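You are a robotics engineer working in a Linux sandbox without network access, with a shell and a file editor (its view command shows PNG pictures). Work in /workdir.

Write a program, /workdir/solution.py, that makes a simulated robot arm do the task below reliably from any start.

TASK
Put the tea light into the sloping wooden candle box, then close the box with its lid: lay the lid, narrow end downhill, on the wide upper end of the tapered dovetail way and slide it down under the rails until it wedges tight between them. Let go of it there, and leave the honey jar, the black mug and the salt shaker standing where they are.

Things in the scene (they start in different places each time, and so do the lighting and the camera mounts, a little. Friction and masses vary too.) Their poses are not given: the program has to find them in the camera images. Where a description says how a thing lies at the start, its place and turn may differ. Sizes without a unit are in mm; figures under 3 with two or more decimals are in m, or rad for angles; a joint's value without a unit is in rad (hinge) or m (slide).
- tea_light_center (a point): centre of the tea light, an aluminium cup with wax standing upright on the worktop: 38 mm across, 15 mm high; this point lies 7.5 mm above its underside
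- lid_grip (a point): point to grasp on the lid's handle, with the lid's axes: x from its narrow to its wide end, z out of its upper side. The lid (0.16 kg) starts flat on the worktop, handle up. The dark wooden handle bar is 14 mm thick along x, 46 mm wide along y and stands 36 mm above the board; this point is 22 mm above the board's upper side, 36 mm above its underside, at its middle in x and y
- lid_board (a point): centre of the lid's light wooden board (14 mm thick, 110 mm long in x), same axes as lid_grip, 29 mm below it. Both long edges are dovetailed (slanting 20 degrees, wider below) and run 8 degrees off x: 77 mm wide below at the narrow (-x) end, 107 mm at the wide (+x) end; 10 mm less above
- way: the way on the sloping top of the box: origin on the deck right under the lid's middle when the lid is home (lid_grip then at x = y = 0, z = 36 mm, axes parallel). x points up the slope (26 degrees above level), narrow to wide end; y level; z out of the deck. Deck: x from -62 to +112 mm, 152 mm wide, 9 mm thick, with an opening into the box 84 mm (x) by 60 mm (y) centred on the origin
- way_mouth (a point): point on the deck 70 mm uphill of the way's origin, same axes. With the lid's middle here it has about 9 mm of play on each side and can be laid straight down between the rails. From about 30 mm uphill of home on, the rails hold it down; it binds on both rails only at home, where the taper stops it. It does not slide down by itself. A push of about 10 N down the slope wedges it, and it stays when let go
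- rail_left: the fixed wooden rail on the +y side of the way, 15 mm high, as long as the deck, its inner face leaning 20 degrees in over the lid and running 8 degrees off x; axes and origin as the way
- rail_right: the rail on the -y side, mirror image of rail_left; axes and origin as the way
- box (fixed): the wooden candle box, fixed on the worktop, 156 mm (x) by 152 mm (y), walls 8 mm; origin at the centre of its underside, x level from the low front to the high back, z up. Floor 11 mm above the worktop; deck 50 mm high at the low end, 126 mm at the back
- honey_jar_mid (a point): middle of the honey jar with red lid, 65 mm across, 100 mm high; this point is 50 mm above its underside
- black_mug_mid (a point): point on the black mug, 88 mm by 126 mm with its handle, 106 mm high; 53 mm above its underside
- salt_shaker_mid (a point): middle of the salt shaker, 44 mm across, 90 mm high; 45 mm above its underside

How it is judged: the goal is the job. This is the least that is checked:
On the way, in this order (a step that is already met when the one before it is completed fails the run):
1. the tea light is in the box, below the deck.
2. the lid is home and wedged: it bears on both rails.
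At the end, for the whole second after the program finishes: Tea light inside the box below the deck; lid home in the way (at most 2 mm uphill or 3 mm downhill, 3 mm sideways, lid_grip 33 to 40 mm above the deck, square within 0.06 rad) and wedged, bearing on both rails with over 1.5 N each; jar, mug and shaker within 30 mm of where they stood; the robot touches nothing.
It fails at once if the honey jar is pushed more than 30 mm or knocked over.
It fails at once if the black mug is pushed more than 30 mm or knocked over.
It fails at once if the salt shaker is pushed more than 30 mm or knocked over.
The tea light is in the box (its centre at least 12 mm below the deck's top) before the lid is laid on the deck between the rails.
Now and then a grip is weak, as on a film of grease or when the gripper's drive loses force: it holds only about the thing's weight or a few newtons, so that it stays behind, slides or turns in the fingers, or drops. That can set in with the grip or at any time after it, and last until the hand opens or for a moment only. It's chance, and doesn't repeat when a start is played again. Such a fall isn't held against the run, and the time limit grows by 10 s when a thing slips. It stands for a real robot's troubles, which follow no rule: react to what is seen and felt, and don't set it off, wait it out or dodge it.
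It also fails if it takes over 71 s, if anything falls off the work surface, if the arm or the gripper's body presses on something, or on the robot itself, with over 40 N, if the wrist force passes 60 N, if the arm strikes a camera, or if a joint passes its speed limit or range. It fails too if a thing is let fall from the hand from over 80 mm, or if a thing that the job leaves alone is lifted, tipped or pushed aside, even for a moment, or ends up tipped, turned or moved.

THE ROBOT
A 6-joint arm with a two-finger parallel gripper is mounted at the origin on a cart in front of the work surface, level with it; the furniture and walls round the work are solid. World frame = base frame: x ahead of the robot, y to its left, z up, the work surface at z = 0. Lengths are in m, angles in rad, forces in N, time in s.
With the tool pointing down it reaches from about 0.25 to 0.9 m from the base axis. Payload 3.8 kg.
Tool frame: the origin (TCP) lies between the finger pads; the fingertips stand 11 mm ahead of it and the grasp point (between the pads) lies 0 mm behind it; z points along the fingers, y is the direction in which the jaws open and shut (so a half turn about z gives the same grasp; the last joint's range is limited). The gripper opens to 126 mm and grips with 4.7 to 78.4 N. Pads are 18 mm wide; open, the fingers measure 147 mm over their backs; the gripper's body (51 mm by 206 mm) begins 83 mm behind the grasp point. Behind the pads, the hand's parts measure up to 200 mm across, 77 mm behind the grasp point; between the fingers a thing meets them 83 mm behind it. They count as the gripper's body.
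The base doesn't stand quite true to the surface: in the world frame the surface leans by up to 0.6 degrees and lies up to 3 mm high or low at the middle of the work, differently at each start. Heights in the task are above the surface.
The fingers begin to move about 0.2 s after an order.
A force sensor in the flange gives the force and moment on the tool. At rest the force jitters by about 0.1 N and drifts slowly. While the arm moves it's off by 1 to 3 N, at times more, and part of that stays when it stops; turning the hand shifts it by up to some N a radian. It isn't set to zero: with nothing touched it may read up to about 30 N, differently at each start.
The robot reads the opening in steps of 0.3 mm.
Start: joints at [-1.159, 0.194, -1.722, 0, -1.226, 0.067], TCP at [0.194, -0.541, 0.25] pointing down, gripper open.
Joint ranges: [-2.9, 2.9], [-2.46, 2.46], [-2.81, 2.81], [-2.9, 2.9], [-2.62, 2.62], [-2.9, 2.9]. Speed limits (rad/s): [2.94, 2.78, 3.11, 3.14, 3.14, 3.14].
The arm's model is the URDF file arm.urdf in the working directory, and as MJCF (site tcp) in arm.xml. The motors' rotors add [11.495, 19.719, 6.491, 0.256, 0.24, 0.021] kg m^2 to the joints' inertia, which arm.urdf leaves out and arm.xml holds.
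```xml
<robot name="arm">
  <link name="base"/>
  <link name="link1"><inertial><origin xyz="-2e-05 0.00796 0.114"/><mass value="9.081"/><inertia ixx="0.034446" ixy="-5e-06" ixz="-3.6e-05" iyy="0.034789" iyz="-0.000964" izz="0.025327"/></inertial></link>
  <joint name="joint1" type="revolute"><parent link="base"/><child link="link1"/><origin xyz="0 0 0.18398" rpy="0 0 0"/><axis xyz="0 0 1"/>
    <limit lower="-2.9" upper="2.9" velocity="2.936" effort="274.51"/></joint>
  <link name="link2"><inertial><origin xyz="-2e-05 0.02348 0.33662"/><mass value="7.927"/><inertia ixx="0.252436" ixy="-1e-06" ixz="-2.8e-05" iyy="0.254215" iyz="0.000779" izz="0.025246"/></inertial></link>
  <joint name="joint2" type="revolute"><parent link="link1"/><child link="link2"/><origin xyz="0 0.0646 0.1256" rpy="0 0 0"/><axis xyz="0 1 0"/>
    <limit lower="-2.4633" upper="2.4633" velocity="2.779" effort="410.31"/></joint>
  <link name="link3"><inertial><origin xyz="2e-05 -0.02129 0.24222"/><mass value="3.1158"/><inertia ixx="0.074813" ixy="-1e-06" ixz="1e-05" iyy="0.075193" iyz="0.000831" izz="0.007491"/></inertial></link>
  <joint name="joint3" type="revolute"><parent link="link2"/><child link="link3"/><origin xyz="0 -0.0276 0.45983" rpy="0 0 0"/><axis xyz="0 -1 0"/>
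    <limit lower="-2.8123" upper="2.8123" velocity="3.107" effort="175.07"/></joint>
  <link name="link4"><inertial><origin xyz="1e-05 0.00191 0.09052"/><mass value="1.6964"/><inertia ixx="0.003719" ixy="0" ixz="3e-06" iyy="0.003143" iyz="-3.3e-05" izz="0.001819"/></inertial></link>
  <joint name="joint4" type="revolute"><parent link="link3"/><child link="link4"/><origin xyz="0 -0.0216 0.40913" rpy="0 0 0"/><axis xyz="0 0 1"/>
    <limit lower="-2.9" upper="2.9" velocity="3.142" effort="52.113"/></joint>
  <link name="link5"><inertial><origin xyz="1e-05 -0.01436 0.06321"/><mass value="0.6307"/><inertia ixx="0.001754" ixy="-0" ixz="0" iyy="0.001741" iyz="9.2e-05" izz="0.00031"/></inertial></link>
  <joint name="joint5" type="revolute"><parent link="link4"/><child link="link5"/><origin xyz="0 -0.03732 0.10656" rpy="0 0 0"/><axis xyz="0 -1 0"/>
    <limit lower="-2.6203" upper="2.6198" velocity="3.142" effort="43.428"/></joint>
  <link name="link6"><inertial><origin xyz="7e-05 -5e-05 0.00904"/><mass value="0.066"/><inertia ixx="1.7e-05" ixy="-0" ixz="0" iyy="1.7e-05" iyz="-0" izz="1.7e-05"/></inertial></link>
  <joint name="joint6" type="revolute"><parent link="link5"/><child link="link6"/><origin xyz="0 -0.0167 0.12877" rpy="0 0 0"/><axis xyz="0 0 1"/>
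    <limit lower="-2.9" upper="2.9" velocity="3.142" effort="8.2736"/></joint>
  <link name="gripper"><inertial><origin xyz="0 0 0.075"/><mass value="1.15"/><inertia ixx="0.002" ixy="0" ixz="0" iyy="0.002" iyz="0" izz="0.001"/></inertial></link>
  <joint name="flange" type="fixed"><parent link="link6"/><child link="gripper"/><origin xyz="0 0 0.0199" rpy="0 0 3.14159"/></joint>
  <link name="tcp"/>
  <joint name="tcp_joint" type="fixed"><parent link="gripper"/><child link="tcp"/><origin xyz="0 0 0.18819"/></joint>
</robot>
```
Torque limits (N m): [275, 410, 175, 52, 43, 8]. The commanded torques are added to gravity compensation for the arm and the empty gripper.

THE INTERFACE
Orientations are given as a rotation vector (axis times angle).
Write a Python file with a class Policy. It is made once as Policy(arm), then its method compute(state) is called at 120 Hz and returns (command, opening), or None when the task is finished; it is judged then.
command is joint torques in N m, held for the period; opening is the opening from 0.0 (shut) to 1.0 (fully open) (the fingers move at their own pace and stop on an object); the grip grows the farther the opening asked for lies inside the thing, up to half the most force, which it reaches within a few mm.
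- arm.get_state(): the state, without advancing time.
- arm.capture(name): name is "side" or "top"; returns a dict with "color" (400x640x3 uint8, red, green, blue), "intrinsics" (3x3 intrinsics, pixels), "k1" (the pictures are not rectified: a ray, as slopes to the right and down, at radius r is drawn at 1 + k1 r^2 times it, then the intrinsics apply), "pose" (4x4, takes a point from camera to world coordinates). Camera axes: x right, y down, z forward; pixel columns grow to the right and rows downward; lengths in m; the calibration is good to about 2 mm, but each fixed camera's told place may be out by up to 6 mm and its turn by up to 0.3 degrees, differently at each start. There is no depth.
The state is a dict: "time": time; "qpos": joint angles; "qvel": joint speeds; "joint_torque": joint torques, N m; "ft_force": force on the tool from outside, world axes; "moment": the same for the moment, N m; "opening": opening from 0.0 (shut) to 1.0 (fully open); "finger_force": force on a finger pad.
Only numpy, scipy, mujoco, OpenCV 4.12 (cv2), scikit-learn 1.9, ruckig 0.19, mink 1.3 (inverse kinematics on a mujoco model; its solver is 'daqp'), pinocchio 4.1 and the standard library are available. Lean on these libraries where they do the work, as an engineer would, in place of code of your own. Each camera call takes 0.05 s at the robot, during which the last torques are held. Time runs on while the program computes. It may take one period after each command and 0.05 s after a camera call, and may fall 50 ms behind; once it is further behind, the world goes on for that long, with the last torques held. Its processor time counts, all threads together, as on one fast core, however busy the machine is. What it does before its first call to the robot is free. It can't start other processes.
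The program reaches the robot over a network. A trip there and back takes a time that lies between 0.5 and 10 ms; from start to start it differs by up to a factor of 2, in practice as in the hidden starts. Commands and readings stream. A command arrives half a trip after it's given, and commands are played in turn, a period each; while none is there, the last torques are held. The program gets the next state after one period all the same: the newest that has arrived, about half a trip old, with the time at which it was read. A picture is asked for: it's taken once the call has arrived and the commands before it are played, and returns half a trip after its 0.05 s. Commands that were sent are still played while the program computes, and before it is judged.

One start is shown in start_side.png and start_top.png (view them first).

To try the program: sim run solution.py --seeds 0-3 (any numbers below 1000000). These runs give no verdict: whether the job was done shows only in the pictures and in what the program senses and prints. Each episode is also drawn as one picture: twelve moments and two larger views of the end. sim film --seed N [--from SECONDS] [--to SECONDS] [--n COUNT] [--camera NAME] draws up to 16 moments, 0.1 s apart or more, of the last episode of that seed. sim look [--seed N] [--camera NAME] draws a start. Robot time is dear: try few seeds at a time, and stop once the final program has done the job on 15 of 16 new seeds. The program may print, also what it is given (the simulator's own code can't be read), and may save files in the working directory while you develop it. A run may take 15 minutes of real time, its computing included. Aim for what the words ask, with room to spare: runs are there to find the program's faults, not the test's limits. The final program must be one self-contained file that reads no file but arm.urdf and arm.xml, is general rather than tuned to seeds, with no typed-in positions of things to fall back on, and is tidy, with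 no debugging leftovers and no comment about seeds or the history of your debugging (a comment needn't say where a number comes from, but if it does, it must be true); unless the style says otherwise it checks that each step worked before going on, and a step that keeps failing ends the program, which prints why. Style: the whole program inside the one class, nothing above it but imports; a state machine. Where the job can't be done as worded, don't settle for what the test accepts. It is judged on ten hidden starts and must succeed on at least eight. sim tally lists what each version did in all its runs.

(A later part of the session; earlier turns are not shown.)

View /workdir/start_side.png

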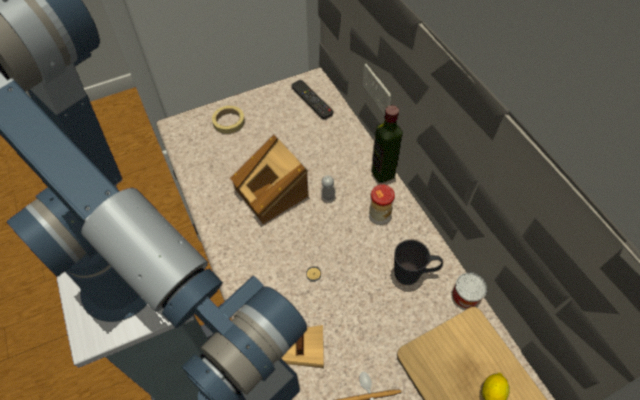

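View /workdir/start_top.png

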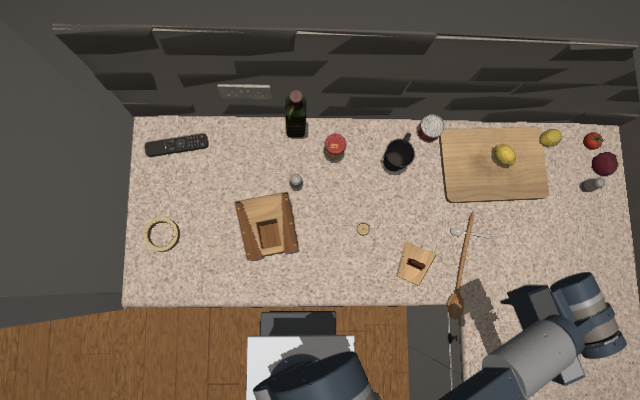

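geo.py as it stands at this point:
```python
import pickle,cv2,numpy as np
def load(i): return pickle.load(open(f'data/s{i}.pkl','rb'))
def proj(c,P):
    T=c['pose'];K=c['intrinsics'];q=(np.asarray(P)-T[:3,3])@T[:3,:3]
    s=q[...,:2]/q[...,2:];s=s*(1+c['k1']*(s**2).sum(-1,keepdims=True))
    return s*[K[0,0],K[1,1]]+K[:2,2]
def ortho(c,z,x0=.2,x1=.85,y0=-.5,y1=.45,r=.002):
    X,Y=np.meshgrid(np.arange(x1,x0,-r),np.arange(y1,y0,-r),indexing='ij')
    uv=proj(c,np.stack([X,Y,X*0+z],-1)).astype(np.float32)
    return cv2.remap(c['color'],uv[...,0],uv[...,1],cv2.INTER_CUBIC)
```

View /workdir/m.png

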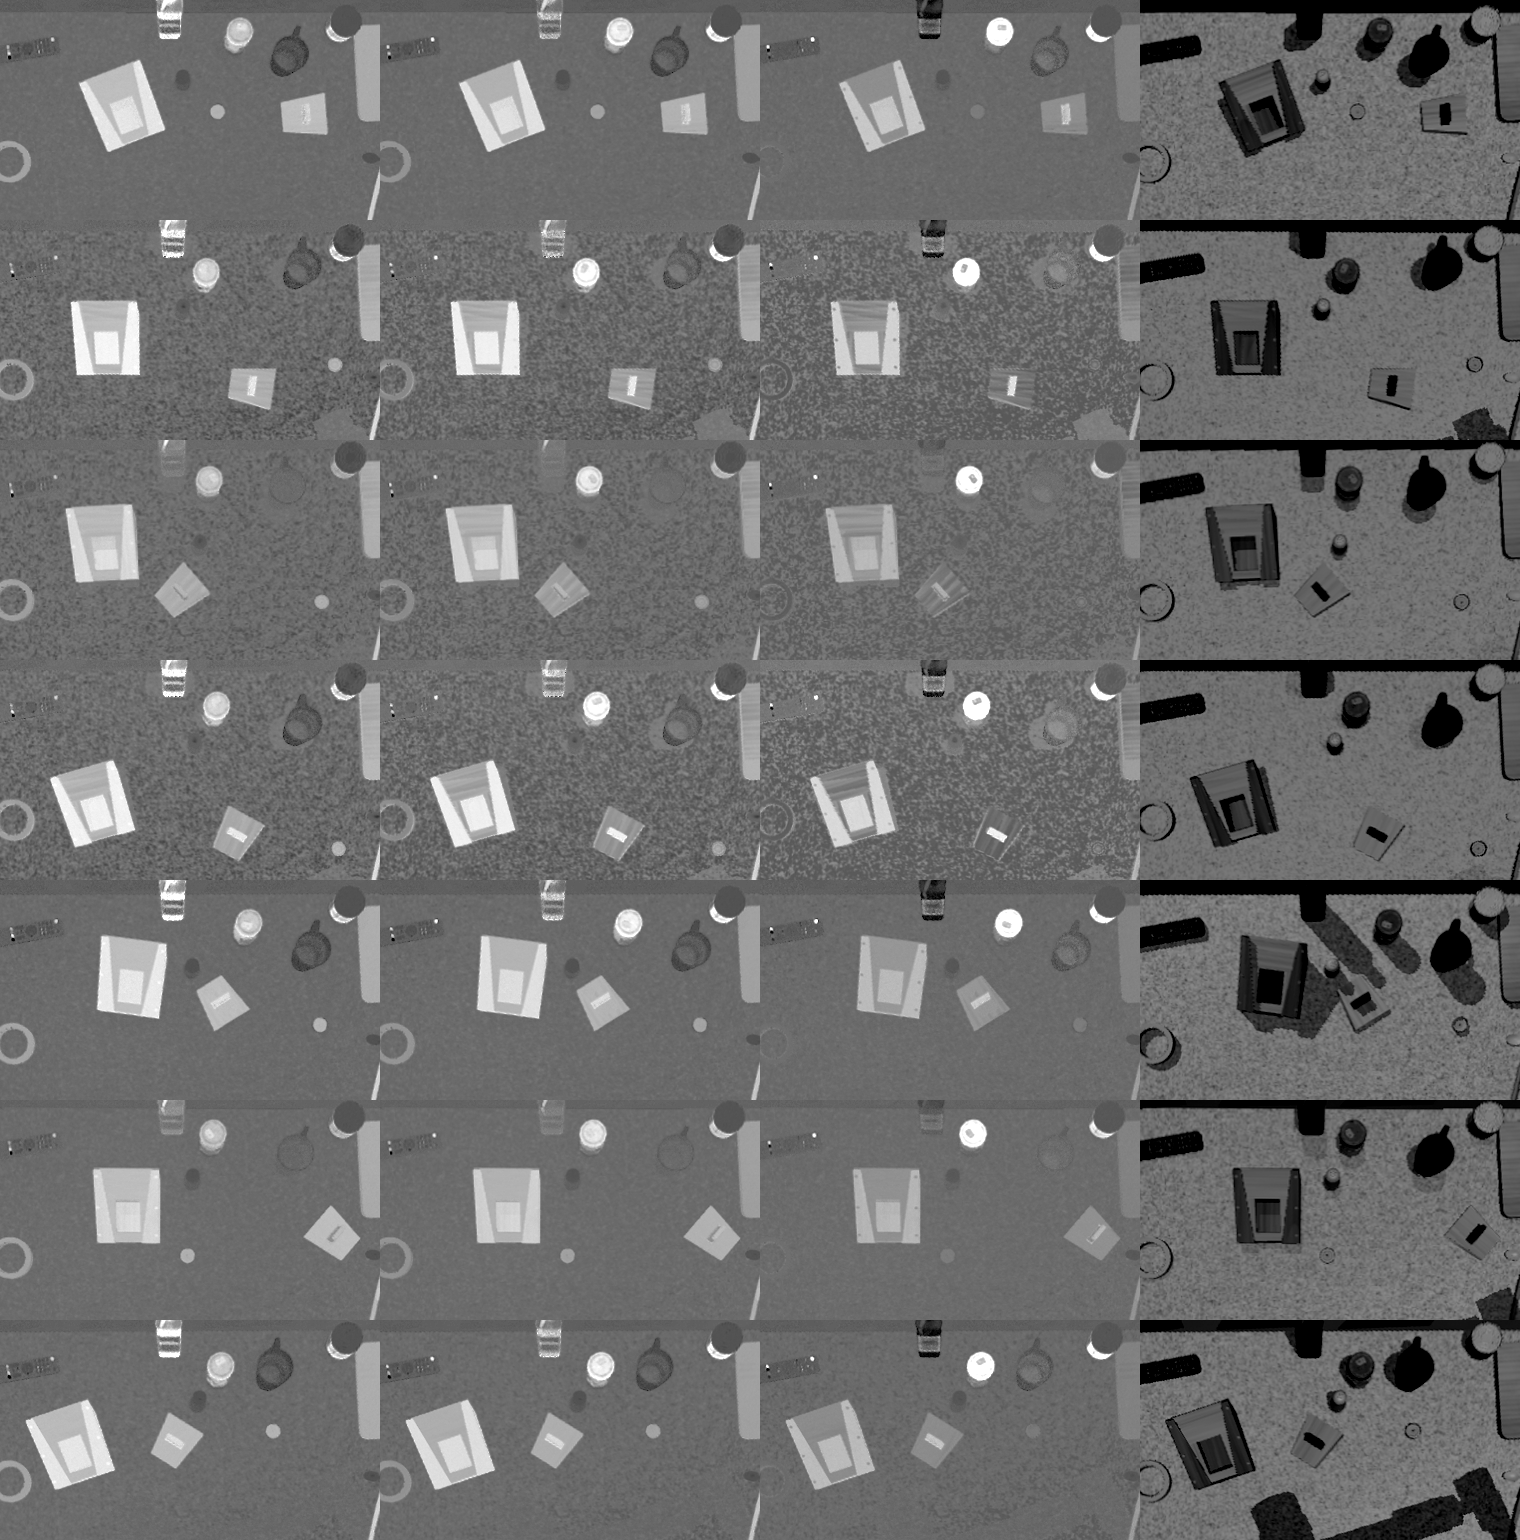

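```bash
cd /workdir; cat > solution.py <<'E'
import itertools

import cv2
import mink
import mujoco
import numpy as np
import ruckig
from scipy.optimize import approx_fprime
from scipy.spatial.transform import Rotation


class Policy:
    """Puts the tea light into the candle box and wedges the lid in its dovetail way.

    A state machine: each state is a generator that yields once per control period
    and returns the name of the next state.

    A hand pose is [x, y, z, tilt_x, tilt_y, yaw]: the hand points down, is turned by
    the (unwrapped) yaw and then tilted by the rotation vector (tilt_x, tilt_y, 0).
    Poses of things and cameras are 4x4 matrices.
    """

    DT = 1 / 120
    TIME_LIMIT = 71.0
    SLIP_TIME = 10.0
    MAX_TRIES = 4

    # Arm
    TORQUE_LIMIT = np.array([275, 410, 175, 52, 43, 8.0])
    SPEED_LIMIT = np.array([2.94, 2.78, 3.11, 3.14, 3.14, 3.14])
    DRY_FRICTION = np.array([16.0, 26.0, 10.0, 3.9, 2.8, 0.52])
    VISCOUS_FRICTION = np.array([24.0, 28.0, 8.0, 1.6, 1.05, 0.34])
    BANDWIDTH = 26.0
    COMMAND_DELAY = 0.012

    # Hand
    STROKE = 0.126
    FINGER_TIP = 0.011
    PARK = np.array([0.25, -0.14, 0.25])
    SHOW_HAND = np.array([0.42, -0.17, 0.15, -0.6, 0.0, -np.pi / 2])

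    # Things
    SLOPE = np.radians(26)
    TEA_WIDTH = 0.038
    TEA_TILT = np.radians(20)
    BOX_FLOOR = 0.011
    HANDLE_THICKNESS = 0.014
    GRIP_HEIGHT = 0.037
    LAY_AT = 0.075
    WEDGE_FORCE = 13.0

    # Patch of the worktop that is searched (x and y range) and its resolution
    SEARCH = (0.24, 0.84, -0.6, 0.6)
    CELL = 0.003
    WORK_CENTRE = np.array([0.55, 0.0])

    def __init__(self, arm):
        self.arm = arm
        self.model = mujoco.MjModel.from_xml_path("arm.xml")
        self.data = mujoco.MjData(self.model)
        self.ik = mink.Configuration(self.model)
        self.ik_task = mink.FrameTask("tcp", "site", position_cost=1.0, orientation_cost=0.3)
        self.shapes = self.make_shapes()
        self.way_in_box = self.frame(
            [-0.078 + 0.062 * np.cos(self.SLOPE), 0, 0.05 + 0.062 * np.sin(self.SLOPE)],
            [0, -self.SLOPE, 0])
        self.camera_error = {"top": np.zeros(6), "side": np.zeros(6)}
        self.plane = np.zeros(3)  # worktop height at WORK_CENTRE, and its slopes in x and y
        self.box = self.way = self.lid = self.tea = None
        self.bystanders = []
        self.first_views = []
        self.tries = {}
        self.deadline = self.TIME_LIMIT

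        self.state = arm.get_state()
        self.q_ref = self.state["qpos"].copy()
        self.v_ref = np.zeros(6)
        self.friction = 0.9 * self.DRY_FRICTION
        self.integral = np.zeros(6)
        self.resting = False
        tcp = self.tcp()
        self.pose = self.hand_pose(tcp[:3, 3], -tcp[:3, 2], np.arctan2(tcp[1, 0], tcp[0, 0]))
        self.gap = self.STROKE
        self.wrench = np.r_[self.state["ft_force"], self.state["moment"]]
        self.wrench_zero = self.wrench.copy()

        self.state_name = "survey"
        self.activity = self.survey()

    def compute(self, state):
        self.state = state
        self.wrench += 0.4 * (np.r_[state["ft_force"], state["moment"]] - self.wrench)
        if state["time"] > self.deadline - 0.5:
            print(f"Stopped: out of time in step '{self.state_name}'.")
            return None
        while True:
            try:
                next(self.activity)
                return self.servo(), self.gap / self.STROKE
            except StopIteration as transition:
                self.state_name = transition.value
                if self.state_name in ("done", "failed"):
                    return None
                self.activity = getattr(self, self.state_name)()

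    # ------------------------------------------------------------------ states

#STATES
    # ------------------------------------------------------------------ geometry

    @staticmethod
    def frame(position, rotvec=(0, 0, 0)):
        matrix = np.eye(4)
        matrix[:3, :3] = cv2.Rodrigues(np.array(rotvec, float))[0]
        matrix[:3, 3] = position
        return matrix

    @staticmethod
    def apply(frame, points):
        return np.asarray(points) @ frame[:3, :3].T + frame[:3, 3]

    @staticmethod
    def yaw_of(frame):
        """Turn about z that is left once the frame's tilt is taken out."""
        return np.arctan2(frame[1, 0] - frame[0, 1], frame[0, 0] + frame[1, 1])

    @staticmethod
    def hand_pose(position, up, yaw):
        """Pose of the hand at position with its fingers pointing against up."""
        axis = np.cross([0, 0, 1], up)
        tilt = axis / np.sinc(np.arccos(np.clip(up[2], -1, 1)) / np.pi)
        return np.r_[position, tilt[:2], yaw]

    def hand_frame(self, pose):
        return (self.frame(pose[:3], [pose[3], pose[4], 0])
                @ self.frame(0, [0, 0, pose[5]]) @ np.diag([1, -1, -1, 1]))

    def on_worktop(self, x, y, yaw=0.0, plane=None):
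        height, slope_x, slope_y = self.plane if plane is None else plane
        z = height + np.dot([slope_x, slope_y], [x, y] - self.WORK_CENTRE)
        return self.frame([x, y, z], [slope_y, -slope_x, 0]) @ self.frame(0, [0, 0, yaw])

    def make_shapes(self):
        """Convex parts of each thing, back to front, as (vertices, tint rank).

        The worktop has rank 0; a part of rank None only hides the edges near it.
        """
        def cuboid(*ranges):
            return np.array(list(itertools.product(*ranges)), float)

        def half_width(x, z):
            return 0.046 + x * np.tan(np.radians(8)) - z * np.tan(np.radians(20))

        def to_box(points):
            way = self.frame([-0.078 + 0.062 * np.cos(self.SLOPE), 0, 0.05 + 0.062 * np.sin(self.SLOPE)],
                             [0, -self.SLOPE, 0])
            return self.apply(way, points)

        ends = (-0.062, 0.112)
        deck = to_box(cuboid(ends, (-0.076, 0.076), (-0.009, 0)))
        walls = np.r_[deck[::2], cuboid((-0.078, 0.078), (-0.076, 0.076), (0,))]
        rails = [to_box([(x, side * y, z) for x in ends for z in (0, 0.015)
                         for y in (half_width(x, z), 0.076)]) for side in (-1, 1)]
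        board = np.array([(x, side * half_width(x, z), z)
                          for x in (-0.055, 0.055) for z in (0, 0.014) for side in (-1, 1)])
        handle = cuboid((-0.007, 0.007), (-0.023, 0.023), (0.014, 0.05))
        turn = np.linspace(0, 2 * np.pi, 16, endpoint=False)
        wax = np.c_[0.018 * np.cos(turn), 0.018 * np.sin(turn), np.full(16, 0.014)]
        body = cuboid((-0.0255, 0.0255), (-0.103, 0.103), (-0.178, -0.083))
        fingers = cuboid((-0.02, 0.02), (-0.045, 0.045), (-0.083, self.FINGER_TIP))
        wrist = cuboid((-0.03, 0.03), (-0.03, 0.03), (-0.26, -0.178))
        return {"box": [(walls, 2), (deck, 1), (rails[0], 2), (rails[1], 2)],
                "lid": [(board, 1), (handle, 1)],
                "tea": [(wax, 1)],
                "hand": [(body, -1), (fingers, None), (wrist, None)]}

    # ------------------------------------------------------------------ vision

    def make_view(self, name, shot):
        rgb = shot["color"].astype(np.float32)
        red, green, blue = cv2.split(np.log(rgb + 5))
        hand = self.tcp()
        joints = np.r_[self.data.xpos[2:], [hand[:3, 3]]]
        arm = np.concatenate([np.linspace(a, b, 8) for a, b in zip(joints[:-2], joints[1:-1])])
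        palm = self.apply(hand, [(0, y, -0.13) for y in np.linspace(-0.08, 0.08, 5)])
        # Tint (yellow over blue) tells wood and wax from the worktop in light and in shadow.
        return {"name": name, "K": shot["intrinsics"], "k1": shot["k1"], "pose": shot["pose"],
                "rgb": rgb, "tint": (red + green) / 2 - blue, "red": red - green,
                "light": (red + green + blue) / 3, "hand": hand, "robot": np.r_[arm, palm]}

    def camera(self, view, error=None):
        error = self.camera_error[view["name"]] if error is None else error
        return view["pose"] @ self.frame(error[:3], error[3:])

    @staticmethod
    def project(view, camera, points):
        rays = (points - camera[:3, 3]) @ camera[:3, :3]
        slopes = rays[..., :2] / rays[..., 2:]
        slopes *= 1 + view["k1"] * (slopes ** 2).sum(-1, keepdims=True)
        return slopes * view["K"].diagonal()[:2] + view["K"][:2, 2]

    @staticmethod
    def sample(image, pixels):
        return cv2.remap(image, pixels.astype(np.float32), None, cv2.INTER_LINEAR,
                         borderMode=cv2.BORDER_REPLICATE)

    def behind_robot(self, view, points, radius=0.095):
        eye = view["pose"][:3, 3]
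        rays = points - eye
        rays /= np.linalg.norm(rays, axis=-1, keepdims=True)
        spheres = view["robot"] - eye
        return ((spheres ** 2).sum(1) - (rays @ spheres.T) ** 2).min(-1) < radius ** 2

    def grid(self, height, frame=None, span=None):
        """Points of a plane of the given frame (by default, of the worktop)."""
        x0, x1, y0, y1 = span or self.SEARCH
        x, y = np.meshgrid(np.arange(x0, x1, self.CELL), np.arange(y0, y1, self.CELL))
        points = np.dstack([x, y, np.full_like(x, height)])
        return self.apply(self.on_worktop(0, 0) if frame is None else frame, points)

    def rectify(self, view, points, *channels):
        pixels = self.project(view, self.camera(view), points)
        return [self.sample(view[channel], pixels) for channel in channels]

    def correlate(self, image, pattern, radius, yaw=0.0):
        """Normalised correlation with pattern(x, y) turned by yaw, for every cell."""
        n = int(radius / self.CELL)
        x, y = np.meshgrid(*[np.arange(-n, n + 1) * self.CELL] * 2)
        template = pattern(x * np.cos(yaw) + y * np.sin(yaw), y * np.cos(yaw) - x * np.sin(yaw))
        template = cv2.GaussianBlur(template.astype(np.float32), (0, 0), 0.8)
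        padded = cv2.copyMakeBorder(image, n, n, n, n, cv2.BORDER_REPLICATE)
        return cv2.matchTemplate(padded, template, cv2.TM_CCOEFF_NORMED)

    def disc_score(self, image, radius):
        return self.correlate(image, lambda x, y: np.hypot(x, y) < radius, 1.5 * radius)

    @staticmethod
    def peak(score, points):
        return score.max(), points.reshape(-1, 3)[score.argmax()]

    def search_turned(self, score_at, points, yaws):
        """Best (score, point, yaw) of a score map that depends on yaw."""
        return max(((*self.peak(score_at(yaw), points), yaw) for yaw in yaws), key=lambda hit: hit[0])

    def spot_box(self, top):
        def pattern(x, y):
            inside = (abs(x) < 0.08) & (abs(y) < 0.076)
            rail = abs(y) > 0.045 + 0.156 * x
            opening = (abs(x + 0.02) < 0.038) & (abs(y) < 0.03)
            return inside * (1.0 + 0.8 * (rail | opening))

        points = self.grid(0.095)
        tint, = self.rectify(top, points, "tint")
        return self.search_turned(lambda yaw: self.correlate(tint, pattern, 0.11, yaw),
                                  points, np.radians(np.arange(-90, 91, 7.5)))

    @staticmethod
    def handle_pattern(x, y):
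        return (abs(x) > 0.009) | (abs(y) > 0.025)

    def spot_lid(self, top):
        def board(x, y):
            return (abs(x) < 0.055) & (abs(y) < 0.045 + 0.14 * x)

        points = self.grid(0.01)
        tint, = self.rectify(top, points, "tint")
        light, = self.rectify(top, self.grid(0.035), "light")
        return self.search_turned(
            lambda yaw: (0.7 * self.correlate(tint, board, 0.075, yaw)
                         + 0.3 * self.correlate(light, self.handle_pattern, 0.033, yaw)),
            points, np.radians(np.arange(0, 360, 10)))

    def spot_tea(self, top):
        points = self.grid(0.014)
        tint, light = self.rectify(top, points, "tint", "light")
        # Wax is about as bright as the worktop around it, unlike other round, warm things.
        contrast = cv2.blur(light, (7, 7)) - cv2.blur(light, (21, 21))
        return self.peak(self.disc_score(tint, 0.018) - np.maximum(abs(contrast) - 0.2, 0), points)

    def spot_bystanders(self, views):
        """Jar, mug and shaker as (x, y, radius, height), from discs that match in both views."""
        found = []
        for cues, level, disc, radius, height in (
                ({"red": 1}, 0.1, 0.032, 0.035, 0.1),
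                ({"light": -1}, 0.07, 0.045, 0.075, 0.106),
                ({"tint": -1, "light": -1}, 0.045, 0.022, 0.025, 0.09)):
            points = self.grid(level)
            score = sum(sign * self.disc_score(self.rectify(view, points, channel)[0], disc)
                        for view in views for channel, sign in cues.items())
            for x, y, taken, _ in found:
                score[np.hypot(points[..., 0] - x, points[..., 1] - y) < 0.6 * taken + disc] = -np.inf
            found.append((*self.peak(score, points)[1][:2], radius, height))
        return found

    def match_edges(self, view, camera, shape, pose, reach, by_tint):
        """Searches across the outline of a shape for the edges in the picture.

        Returns outline points (in the shape's frame), the outline's normals in the picture,
        the pixels found and the edges' strengths.
        """
        hulls = []
        for vertices, rank in self.shapes[shape]:
            pixels = self.project(view, camera, self.apply(pose, vertices))
            order = cv2.convexHull(pixels.astype(np.float32), returnPoints=False).ravel()
            sides = np.roll(pixels[order], -1, 0) - pixels[order]
            lengths = np.linalg.norm(sides, axis=1)
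            normals = sides[:, ::-1] * [1, -1] / lengths[:, None]
            hulls.append((vertices[order], pixels[order], normals, lengths, rank))

        def rank_at(pixels):
            ranks = np.zeros(len(pixels))
            for _, corners, normals, _, rank in hulls:
                inside = (pixels @ normals.T < (corners * normals).sum(1)).all(1)
                ranks[inside] = np.nan if rank is None else rank
            return ranks

        points, across = [], []
        for vertices, _, normals, lengths, _ in hulls:
            for a, b, normal, length in zip(vertices, np.roll(vertices, -1, 0), normals, lengths):
                count = max(1, int(length / 2.5))
                points.extend(a + np.outer((np.arange(count) + 0.5) / count, b - a))
                across.extend([normal] * count)
        points, across = np.array(points), np.array(across)
        world = self.apply(pose, points)
        pixels = self.project(view, camera, world)
        step = rank_at(pixels + 0.3 * across) - rank_at(pixels - 0.3 * across)
        wide_step = rank_at(pixels + 1.5 * across) - rank_at(pixels - 1.5 * across)
        keep = (step * wide_step > 0) if by_tint or shape == "hand" else np.ones(len(step), bool)
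        if shape != "hand":
            keep &= ~self.behind_robot(view, world)
        points, across, pixels, step = points[keep], across[keep], pixels[keep], step[keep]
        if not keep.any():
            return points, across, pixels, step

        offsets = np.arange(-reach, reach + 0.05, 0.1)
        line = pixels[:, None] + offsets[:, None] * across[:, None]
        image = view["tint" if by_tint else "rgb"]
        change = self.sample(image, line + 0.8 * across[:, None]) - self.sample(image, line - 0.8 * across[:, None])
        if by_tint:
            strength = change * np.sign(step)[:, None] / 0.15
        else:
            strength = np.linalg.norm(change, axis=-1) / 50
        strength = cv2.GaussianBlur(strength.astype(np.float32), (0, 0), sigmaX=3, sigmaY=0.6)
        best = strength.argmax(1)
        rows = np.arange(len(best))
        strength = np.clip(strength[rows, best], 0, 1) * (best > 0) * (best < len(offsets) - 1)
        return points, across, line[rows, best], strength

    def fit(self, sights, place, guess, spread, by_tint=True):
        """Fits parameters to the edges of sights, a list of (view, shape).

        place(parameters) gives the pose of every shape and camera; spread is how far
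        each parameter may be from its guess. Returns the parameters and, per shape,
        the share of its outline that is borne out by the pictures.
        """
        def misses(x):
            poses = place(x)
            return np.concatenate([
                ((self.project(view, poses[view["name"]], self.apply(poses[shape], points)) - pixels)
                 * across).sum(1) for (view, shape), (points, across, pixels, _) in zip(sights, matches)])

        x = np.array(guess, float)
        for reach in (6, 4, 2.5, 1.5, 1.5):
            poses = place(x)
            matches = [self.match_edges(view, poses[view["name"]], shape, poses[shape], reach,
                                        by_tint and shape != "hand") for view, shape in sights]
            strength = np.concatenate([match[3] for match in matches])
            jacobian = approx_fprime(x, misses, 1e-6).reshape(-1, len(x)) * spread
            miss, change = misses(x), np.zeros(len(x))
            for scale in (reach, reach / 2, reach / 3):
                weight = strength / np.hypot(1, (miss + jacobian @ change) / scale)
                change = np.linalg.lstsq(np.r_[jacobian * weight[:, None], np.eye(len(x))],
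                                         np.r_[-miss * weight, (guess - x) / spread], rcond=None)[0]
            x += change * spread
        agrees = (abs(misses(x)) < 0.8) & (strength > 0.4)
        owner = np.concatenate([[shape] * len(match[3]) for (_, shape), match in zip(sights, matches)])
        return x, {shape: agrees[owner == shape].sum() / max(1, (owner == shape).sum()) for _, shape in sights}

    def fit_on_worktop(self, views, shape, x, y, yaw=0.0):
        """Refines the place of a thing that stands on the worktop; returns ([x, y, yaw], support)."""
        cameras = {view["name"]: self.camera(view) for view in views}
        found, support = self.fit([(view, shape) for view in views],
                                  lambda p: {shape: self.on_worktop(*p), **cameras},
                                  np.array([x, y, yaw]), np.array([0.02, 0.02, 1e-4 if shape == "tea" else 0.2]))
        return found, support[shape]

    def find_lid_on_worktop(self, views):
        score, point, yaw = self.spot_lid(views[0])
        found, support = max((self.fit_on_worktop(views, "lid", *point[:2], yaw + flip) for flip in (0, np.pi)),
                             key=lambda result: result[1])
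        return found if score > 0.55 and support > 0.55 else None

    def find_tea_on_worktop(self, views):
        score, point = self.spot_tea(views[0])
        return self.fit_on_worktop(views, "tea", *point[:2])[0] if score > 0.6 else None

    def adjust_scene(self, scene_views, hand_views, things):
        """Fits both cameras, the worktop and the things together, anchored on the robot's hand."""
        def place(p):
            poses = {"top": self.camera(hand_views[0], p[:6]), "side": self.camera(hand_views[1], p[6:12]),
                     "hand": hand_views[0]["hand"]}
            for shape, spot in zip(things, p[15:].reshape(-1, 3)):
                poses[shape] = self.on_worktop(*spot, plane=p[12:15])
            return poses

        sights = [(view, "hand") for view in hand_views] + list(itertools.product(scene_views, things))
        camera_spread = [0.0035] * 3 + [0.003] * 3
        thing_spread = [[0.02, 0.02, 1e-4 if shape == "tea" else 0.1] for shape in things]
        p, support = self.fit(sights, place, np.r_[np.zeros(15), np.ravel(list(things.values()))],
                              np.r_[camera_spread, camera_spread, 0.002, 0.005, 0.005, np.ravel(thing_spread)])
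        self.camera_error = {"top": p[:6], "side": p[6:12]}
        self.plane = p[12:15]
        return place(p), support

    # ------------------------------------------------------------------ arm control

    def tcp(self):
        self.data.qpos[:] = self.state["qpos"]
        mujoco.mj_kinematics(self.model, self.data)
        matrix = self.frame(self.data.site_xpos[0])
        matrix[:3, :3] = self.data.site_xmat[0].reshape(3, 3)
        return matrix

    def solve_ik(self, pose, q, steps):
        self.ik.update(q)
        self.ik_task.set_target(mink.SE3.from_matrix(self.hand_frame(pose)))
        for _ in range(steps):
            self.ik.integrate_inplace(mink.solve_ik(self.ik, [self.ik_task], 1.0, "daqp", damping=1e-7, limits=[]), 1.0)
        return self.ik.q

    def servo(self):
        """Computed torque with feed-forward of the joint friction, which it learns as it moves."""
        q_ref = self.solve_ik(self.pose, self.q_ref, 1)
        v_ref = (q_ref - self.q_ref) / self.DT
        a_ref = np.clip((v_ref - self.v_ref) / self.DT, -12, 12)
        self.q_ref, self.v_ref = q_ref, v_ref
        if self.resting:
            return np.zeros(6)

        model, data = self.model, self.data
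        data.qpos[:], data.qvel[:] = self.state["qpos"], 0
        mujoco.mj_forward(model, data)
        gravity = data.qfrc_bias.copy()
        data.qvel[:] = v_ref
        mujoco.mj_forward(model, data)
        inertia = np.zeros((6, 6))
        mujoco.mj_fullM(model, data, inertia)

        error = q_ref - v_ref * self.COMMAND_DELAY - self.state["qpos"]
        error_rate = v_ref - a_ref * self.COMMAND_DELAY - self.state["qvel"]
        feedback = inertia @ (self.BANDWIDTH ** 2 * error + 1.5 * self.BANDWIDTH * error_rate)
        moving = np.sign(v_ref) * (abs(v_ref) > 0.05)
        self.friction = np.clip(self.friction + 3 * self.DT * moving * feedback,
                                0.4 * self.DRY_FRICTION, 1.8 * self.DRY_FRICTION)
        self.integral += self.DT * (3 * feedback - 1.0 * self.integral) * (moving == 0)
        self.integral = np.clip(self.integral * (1 - 0.05 * abs(moving)),
                                -0.4 * self.DRY_FRICTION, 0.4 * self.DRY_FRICTION)
        friction = 0.95 * self.friction * np.tanh((v_ref + 10 * error) / 0.008) + self.VISCOUS_FRICTION * v_ref
        torque = inertia @ a_ref + data.qfrc_bias - gravity + feedback + friction + self.integral
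        return np.clip(torque, -0.8 * self.TORQUE_LIMIT, 0.8 * self.TORQUE_LIMIT)
E
cat > vt.py <<'E'
import sys,time,types
from geo import *
import importlib,solution
np.set_printoptions(precision=4,suppress=True,linewidth=200)
class Arm:
    def __init__(s,st): s.st=st
    def get_state(s): return s.st
def mk(st):
    if not hasattr(solution.Policy,'survey'): solution.Policy.survey=lambda s:None
    return solution.Policy(Arm(st))
def draw(p,v,poses,shapes,S=4,by_tint=True):
    im=cv2.resize(v['rgb'][...,::-1].astype(np.uint8),None,fx=S,fy=S,interpolation=cv2.INTER_CUBIC)
    for sh in shapes:
        pts,ac,px,st=p.match_edges(v,p.camera(v),sh,poses[sh],1.5,by_tint and sh!='hand')
        if len(pts)==0: continue
        for a,b,s in zip(p.project(v,p.camera(v),p.apply(poses[sh],pts)),px,st):
            cv2.circle(im,tuple(((a+.5)*S).astype(int).tolist()),1,(0,0,255),-1)
            if s>.4: cv2.circle(im,tuple(((b+.5)*S).astype(int).tolist()),1,(0,255,0),-1)
    return im
if __name__=='__main__':
  ims=[]
  for i in range(16):
    d=load(i);p=mk(d['state']);t=time.process_time()
    V=[p.make_view(n,d[n][0]) for n in('top','side')]
    sb,pb,yb=p.spot_box(V[0]); b,sup=p.fit_on_worktop(V[:1],'box',*pb[:2],yb)
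    sl,pl,yl=p.spot_lid(V[0]); f=[p.fit_on_worktop(V[:1],'lid',*pl[:2],yl+k) for k in(0,np.pi)]
    stt,pt=p.spot_tea(V[0]); te,ts=p.fit_on_worktop(V[:1],'tea',*pt[:2])
    by=p.spot_bystanders(V)
    print(i,'box %.2f %.2f'%(sb,sup),b,b-np.r_[pb[:2],yb],'lid %.2f %.2f %.2f'%(sl,f[0][1],f[1][1]),f[0][0],'tea %.2f %.2f'%(stt,ts),te[:2],'%.2fs'%(time.process_time()-t))
    im=ortho(d['top'][0],.05)[...,::-1].copy()
    for k,(x,y,r,h) in enumerate(by+[(*te[:2],.02,0),(*f[0][0][:2],.01,0),(*b[:2],.01,0)]): cv2.circle(im,(int((.45-y)/.002),int((.85-x)/.002)),int(r/.002),[(255,0,0),(0,255,0),(0,0,255),(255,0,255),(255,255,0),(255,255,0)][k],1)
    ims.append(im)
  cv2.imwrite('m.png',np.vstack([np.hstack(ims[i*4:i*4+4]) for i in range(4)]))
  L,P=pickle.load(open('data/exp.pkl','rb'))
  p=mk(P[0]['st']);V=[p.make_view(n,P[0][n]) for n in('top','side')]
  sb,pb,yb=p.spot_box(V[0]); th={'box':p.fit_on_worktop(V[:1],'box',*pb[:2],yb)[0],'lid':p.find_lid_on_worktop(V[:1]),'tea':p.find_tea_on_worktop(V[:1])}
  p.state=P[3]['st'];H=[p.make_view(n,P[3][n]) for n in('top','side')]
  t=time.process_time();poses,sup=p.adjust_scene(V,H,th);print(time.process_time()-t,sup,p.camera_error,p.plane,th,{k:poses[k][:3,3] for k in th})
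  cv2.imwrite('m2.png',np.vstack([np.hstack([draw(p,V[0],poses,th)[560:1000,880:1680],draw(p,V[1],poses,th)[420:860,880:1680]]),np.hstack([draw(p,H[0],poses,['hand'])[740:1180,880:1680],draw(p,H[1],poses,['hand'])[560:1000,700:1500]]),np.hstack([draw(p,V[1],poses,th)[900:1340,1000:1800]]*2)]))
E
python vt.py
```

View /workdir/m.png

View /workdir/m2.png

```text
0 box 0.92 0.97 [ 0.6168  0.1235 -0.1437] [ 0.0078  0.0005 -0.0128] lid 0.95 1.00 0.45 [ 0.4856 -0.3203  0.0739] tea 0.97 1.00 [ 0.481 -0.163] 0.95s
1 box 0.93 0.95 [0.5719 0.1371 0.3688] [ 0.0049  0.0021 -0.0239] lid 0.93 1.00 0.47 [ 0.5647 -0.3103  4.7889] tea 0.97 1.00 [ 0.5717 -0.0928] 0.90s
2 box 0.90 0.85 [ 0.5778  0.1932 -0.1006] [ 0.0018  0.0012 -0.1006] lid 0.95 1.00 0.46 [ 0.4448 -0.2036  0.4117] tea 0.98 1.00 [ 0.5758 -0.0508] 0.91s
3 box 0.90 0.87 [0.5858 0.1106 0.1739] [0.0068 0.0026 0.043 ] lid 0.95 1.00 0.47 [ 0.5412 -0.2387  4.2903] tea 0.98 1.00 [ 0.4959 -0.1388] 0.87s
4 box 0.91 0.86 [ 0.6047  0.1235 -0.1077] [0.0047 0.0005 0.0232] lid 0.94 1.00 0.47 [ 0.6091 -0.2076  5.4264] tea 0.96 1.00 [ 0.4161 -0.0992] 0.85s
5 box 0.92 0.83 [0.5419 0.1752 0.0016] [0.0049 0.0012 0.0016] lid 0.94 1.00 0.45 [ 0.4367 -0.1786  4.5701] tea 0.97 1.00 [ 0.4889 -0.3865] 0.94s
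6 box 0.91 0.88 [0.5782 0.182  0.06  ] [ 0.0022 -0.001  -0.0709] lid 0.97 1.00 0.45 [ 0.472  -0.      5.4309] tea 0.97 1.00 [ 0.4464 -0.3533] 0.94s
7 box 0.93 0.90 [ 0.5639  0.1106 -0.0267] [ 0.0029 -0.0004 -0.0267] lid 0.94 1.00 0.48 [ 0.4258 -0.3527  2.546 ] tea 0.97 1.00 [ 0.4652 -0.1363] 0.94s
8 box 0.92 0.90 [0.4813 0.2064 0.2811] [0.0043 0.0024 0.0193] lid 0.93 1.00 0.50 [ 0.4142 -0.1404  5.783 ] tea 0.95 1.00 [ 0.3791 -0.3953] 0.80s
9 box 0.92 0.86 [0.5523 0.1421 0.2752] [0.0033 0.0011 0.0134] lid 0.95 1.00 0.49 [ 0.5814 -0.1634  2.9712] tea 0.98 1.00 [ 0.4168 -0.2812] 0.98s
10 box 0.92 0.73 [ 0.5575  0.1347 -0.0684] [ 0.0025 -0.0003 -0.0684] lid 0.96 1.00 0.49 [ 0.5462 -0.1994  5.7838] tea 0.98 1.00 [ 0.4232 -0.2032] 0.92s
11 box 0.91 0.80 [ 0.591   0.1172 -0.1313] [ 0.006   0.0002 -0.0004] lid 0.94 1.00 0.47 [ 0.5488 -0.1016  3.7013] tea 0.97 1.00 [ 0.4891 -0.3487] 0.76s
12 box 0.93 0.81 [ 0.5476  0.196  -0.0505] [ 0.0046  0.001  -0.0505] lid 0.97 1.00 0.45 [ 0.5661 -0.1871  1.2456] tea 0.97 1.00 [ 0.5054 -0.045 ] 0.99s
13 box 0.90 0.80 [ 0.5723  0.1251 -0.0043] [ 0.0053  0.0021 -0.0043] lid 0.95 1.00 0.43 [ 0.5155 -0.3867  0.8619] tea 0.99 1.00 [ 0.4619 -0.0176] 0.85s
14 box 0.90 0.89 [0.5252 0.2592 0.3303] [ 0.0032  0.0012 -0.0624] lid 0.97 1.00 0.46 [0.5473 0.0145 5.726 ] tea 0.98 1.00 [ 0.5732 -0.2317] 0.87s
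15 box 0.91 0.75 [ 0.5359  0.1895 -0.1239] [ 0.0019  0.0005 -0.1239] lid 0.96 1.00 0.46 [ 0.4513 -0.1255  5.5781] tea 0.95 1.00 [ 0.4124 -0.2248] 0.89s
0.8725667200000018 {'hand': np.float64(0.7692307692307693), 'box': np.float64(0.6864988558352403), 'lid': np.float64(0.926605504587156), 'tea': np.float64(1.0)} {'top': array([ 0.0023,  0.0001, -0.0024, -0.0008, -0.0014, -0.0018]), 'side': array([-0.0019, -0.0021, -0.0058, -0.0012, -0.0004,  0.0012])} [0.0013 0.0034 0.002 ] {'box': array([0.5858, 0.1106, 0.1739]), 'lid': array([ 0.5412, -0.2387,  4.2903]), 'tea': array([ 0.4959, -0.1388, -0.    ])} {'box': array([0.5843, 0.1107, 0.0017]), 'lid': array([ 0.5399, -0.2387,  0.0008]), 'tea': array([ 0.4948, -0.1399,  0.0009])}
```

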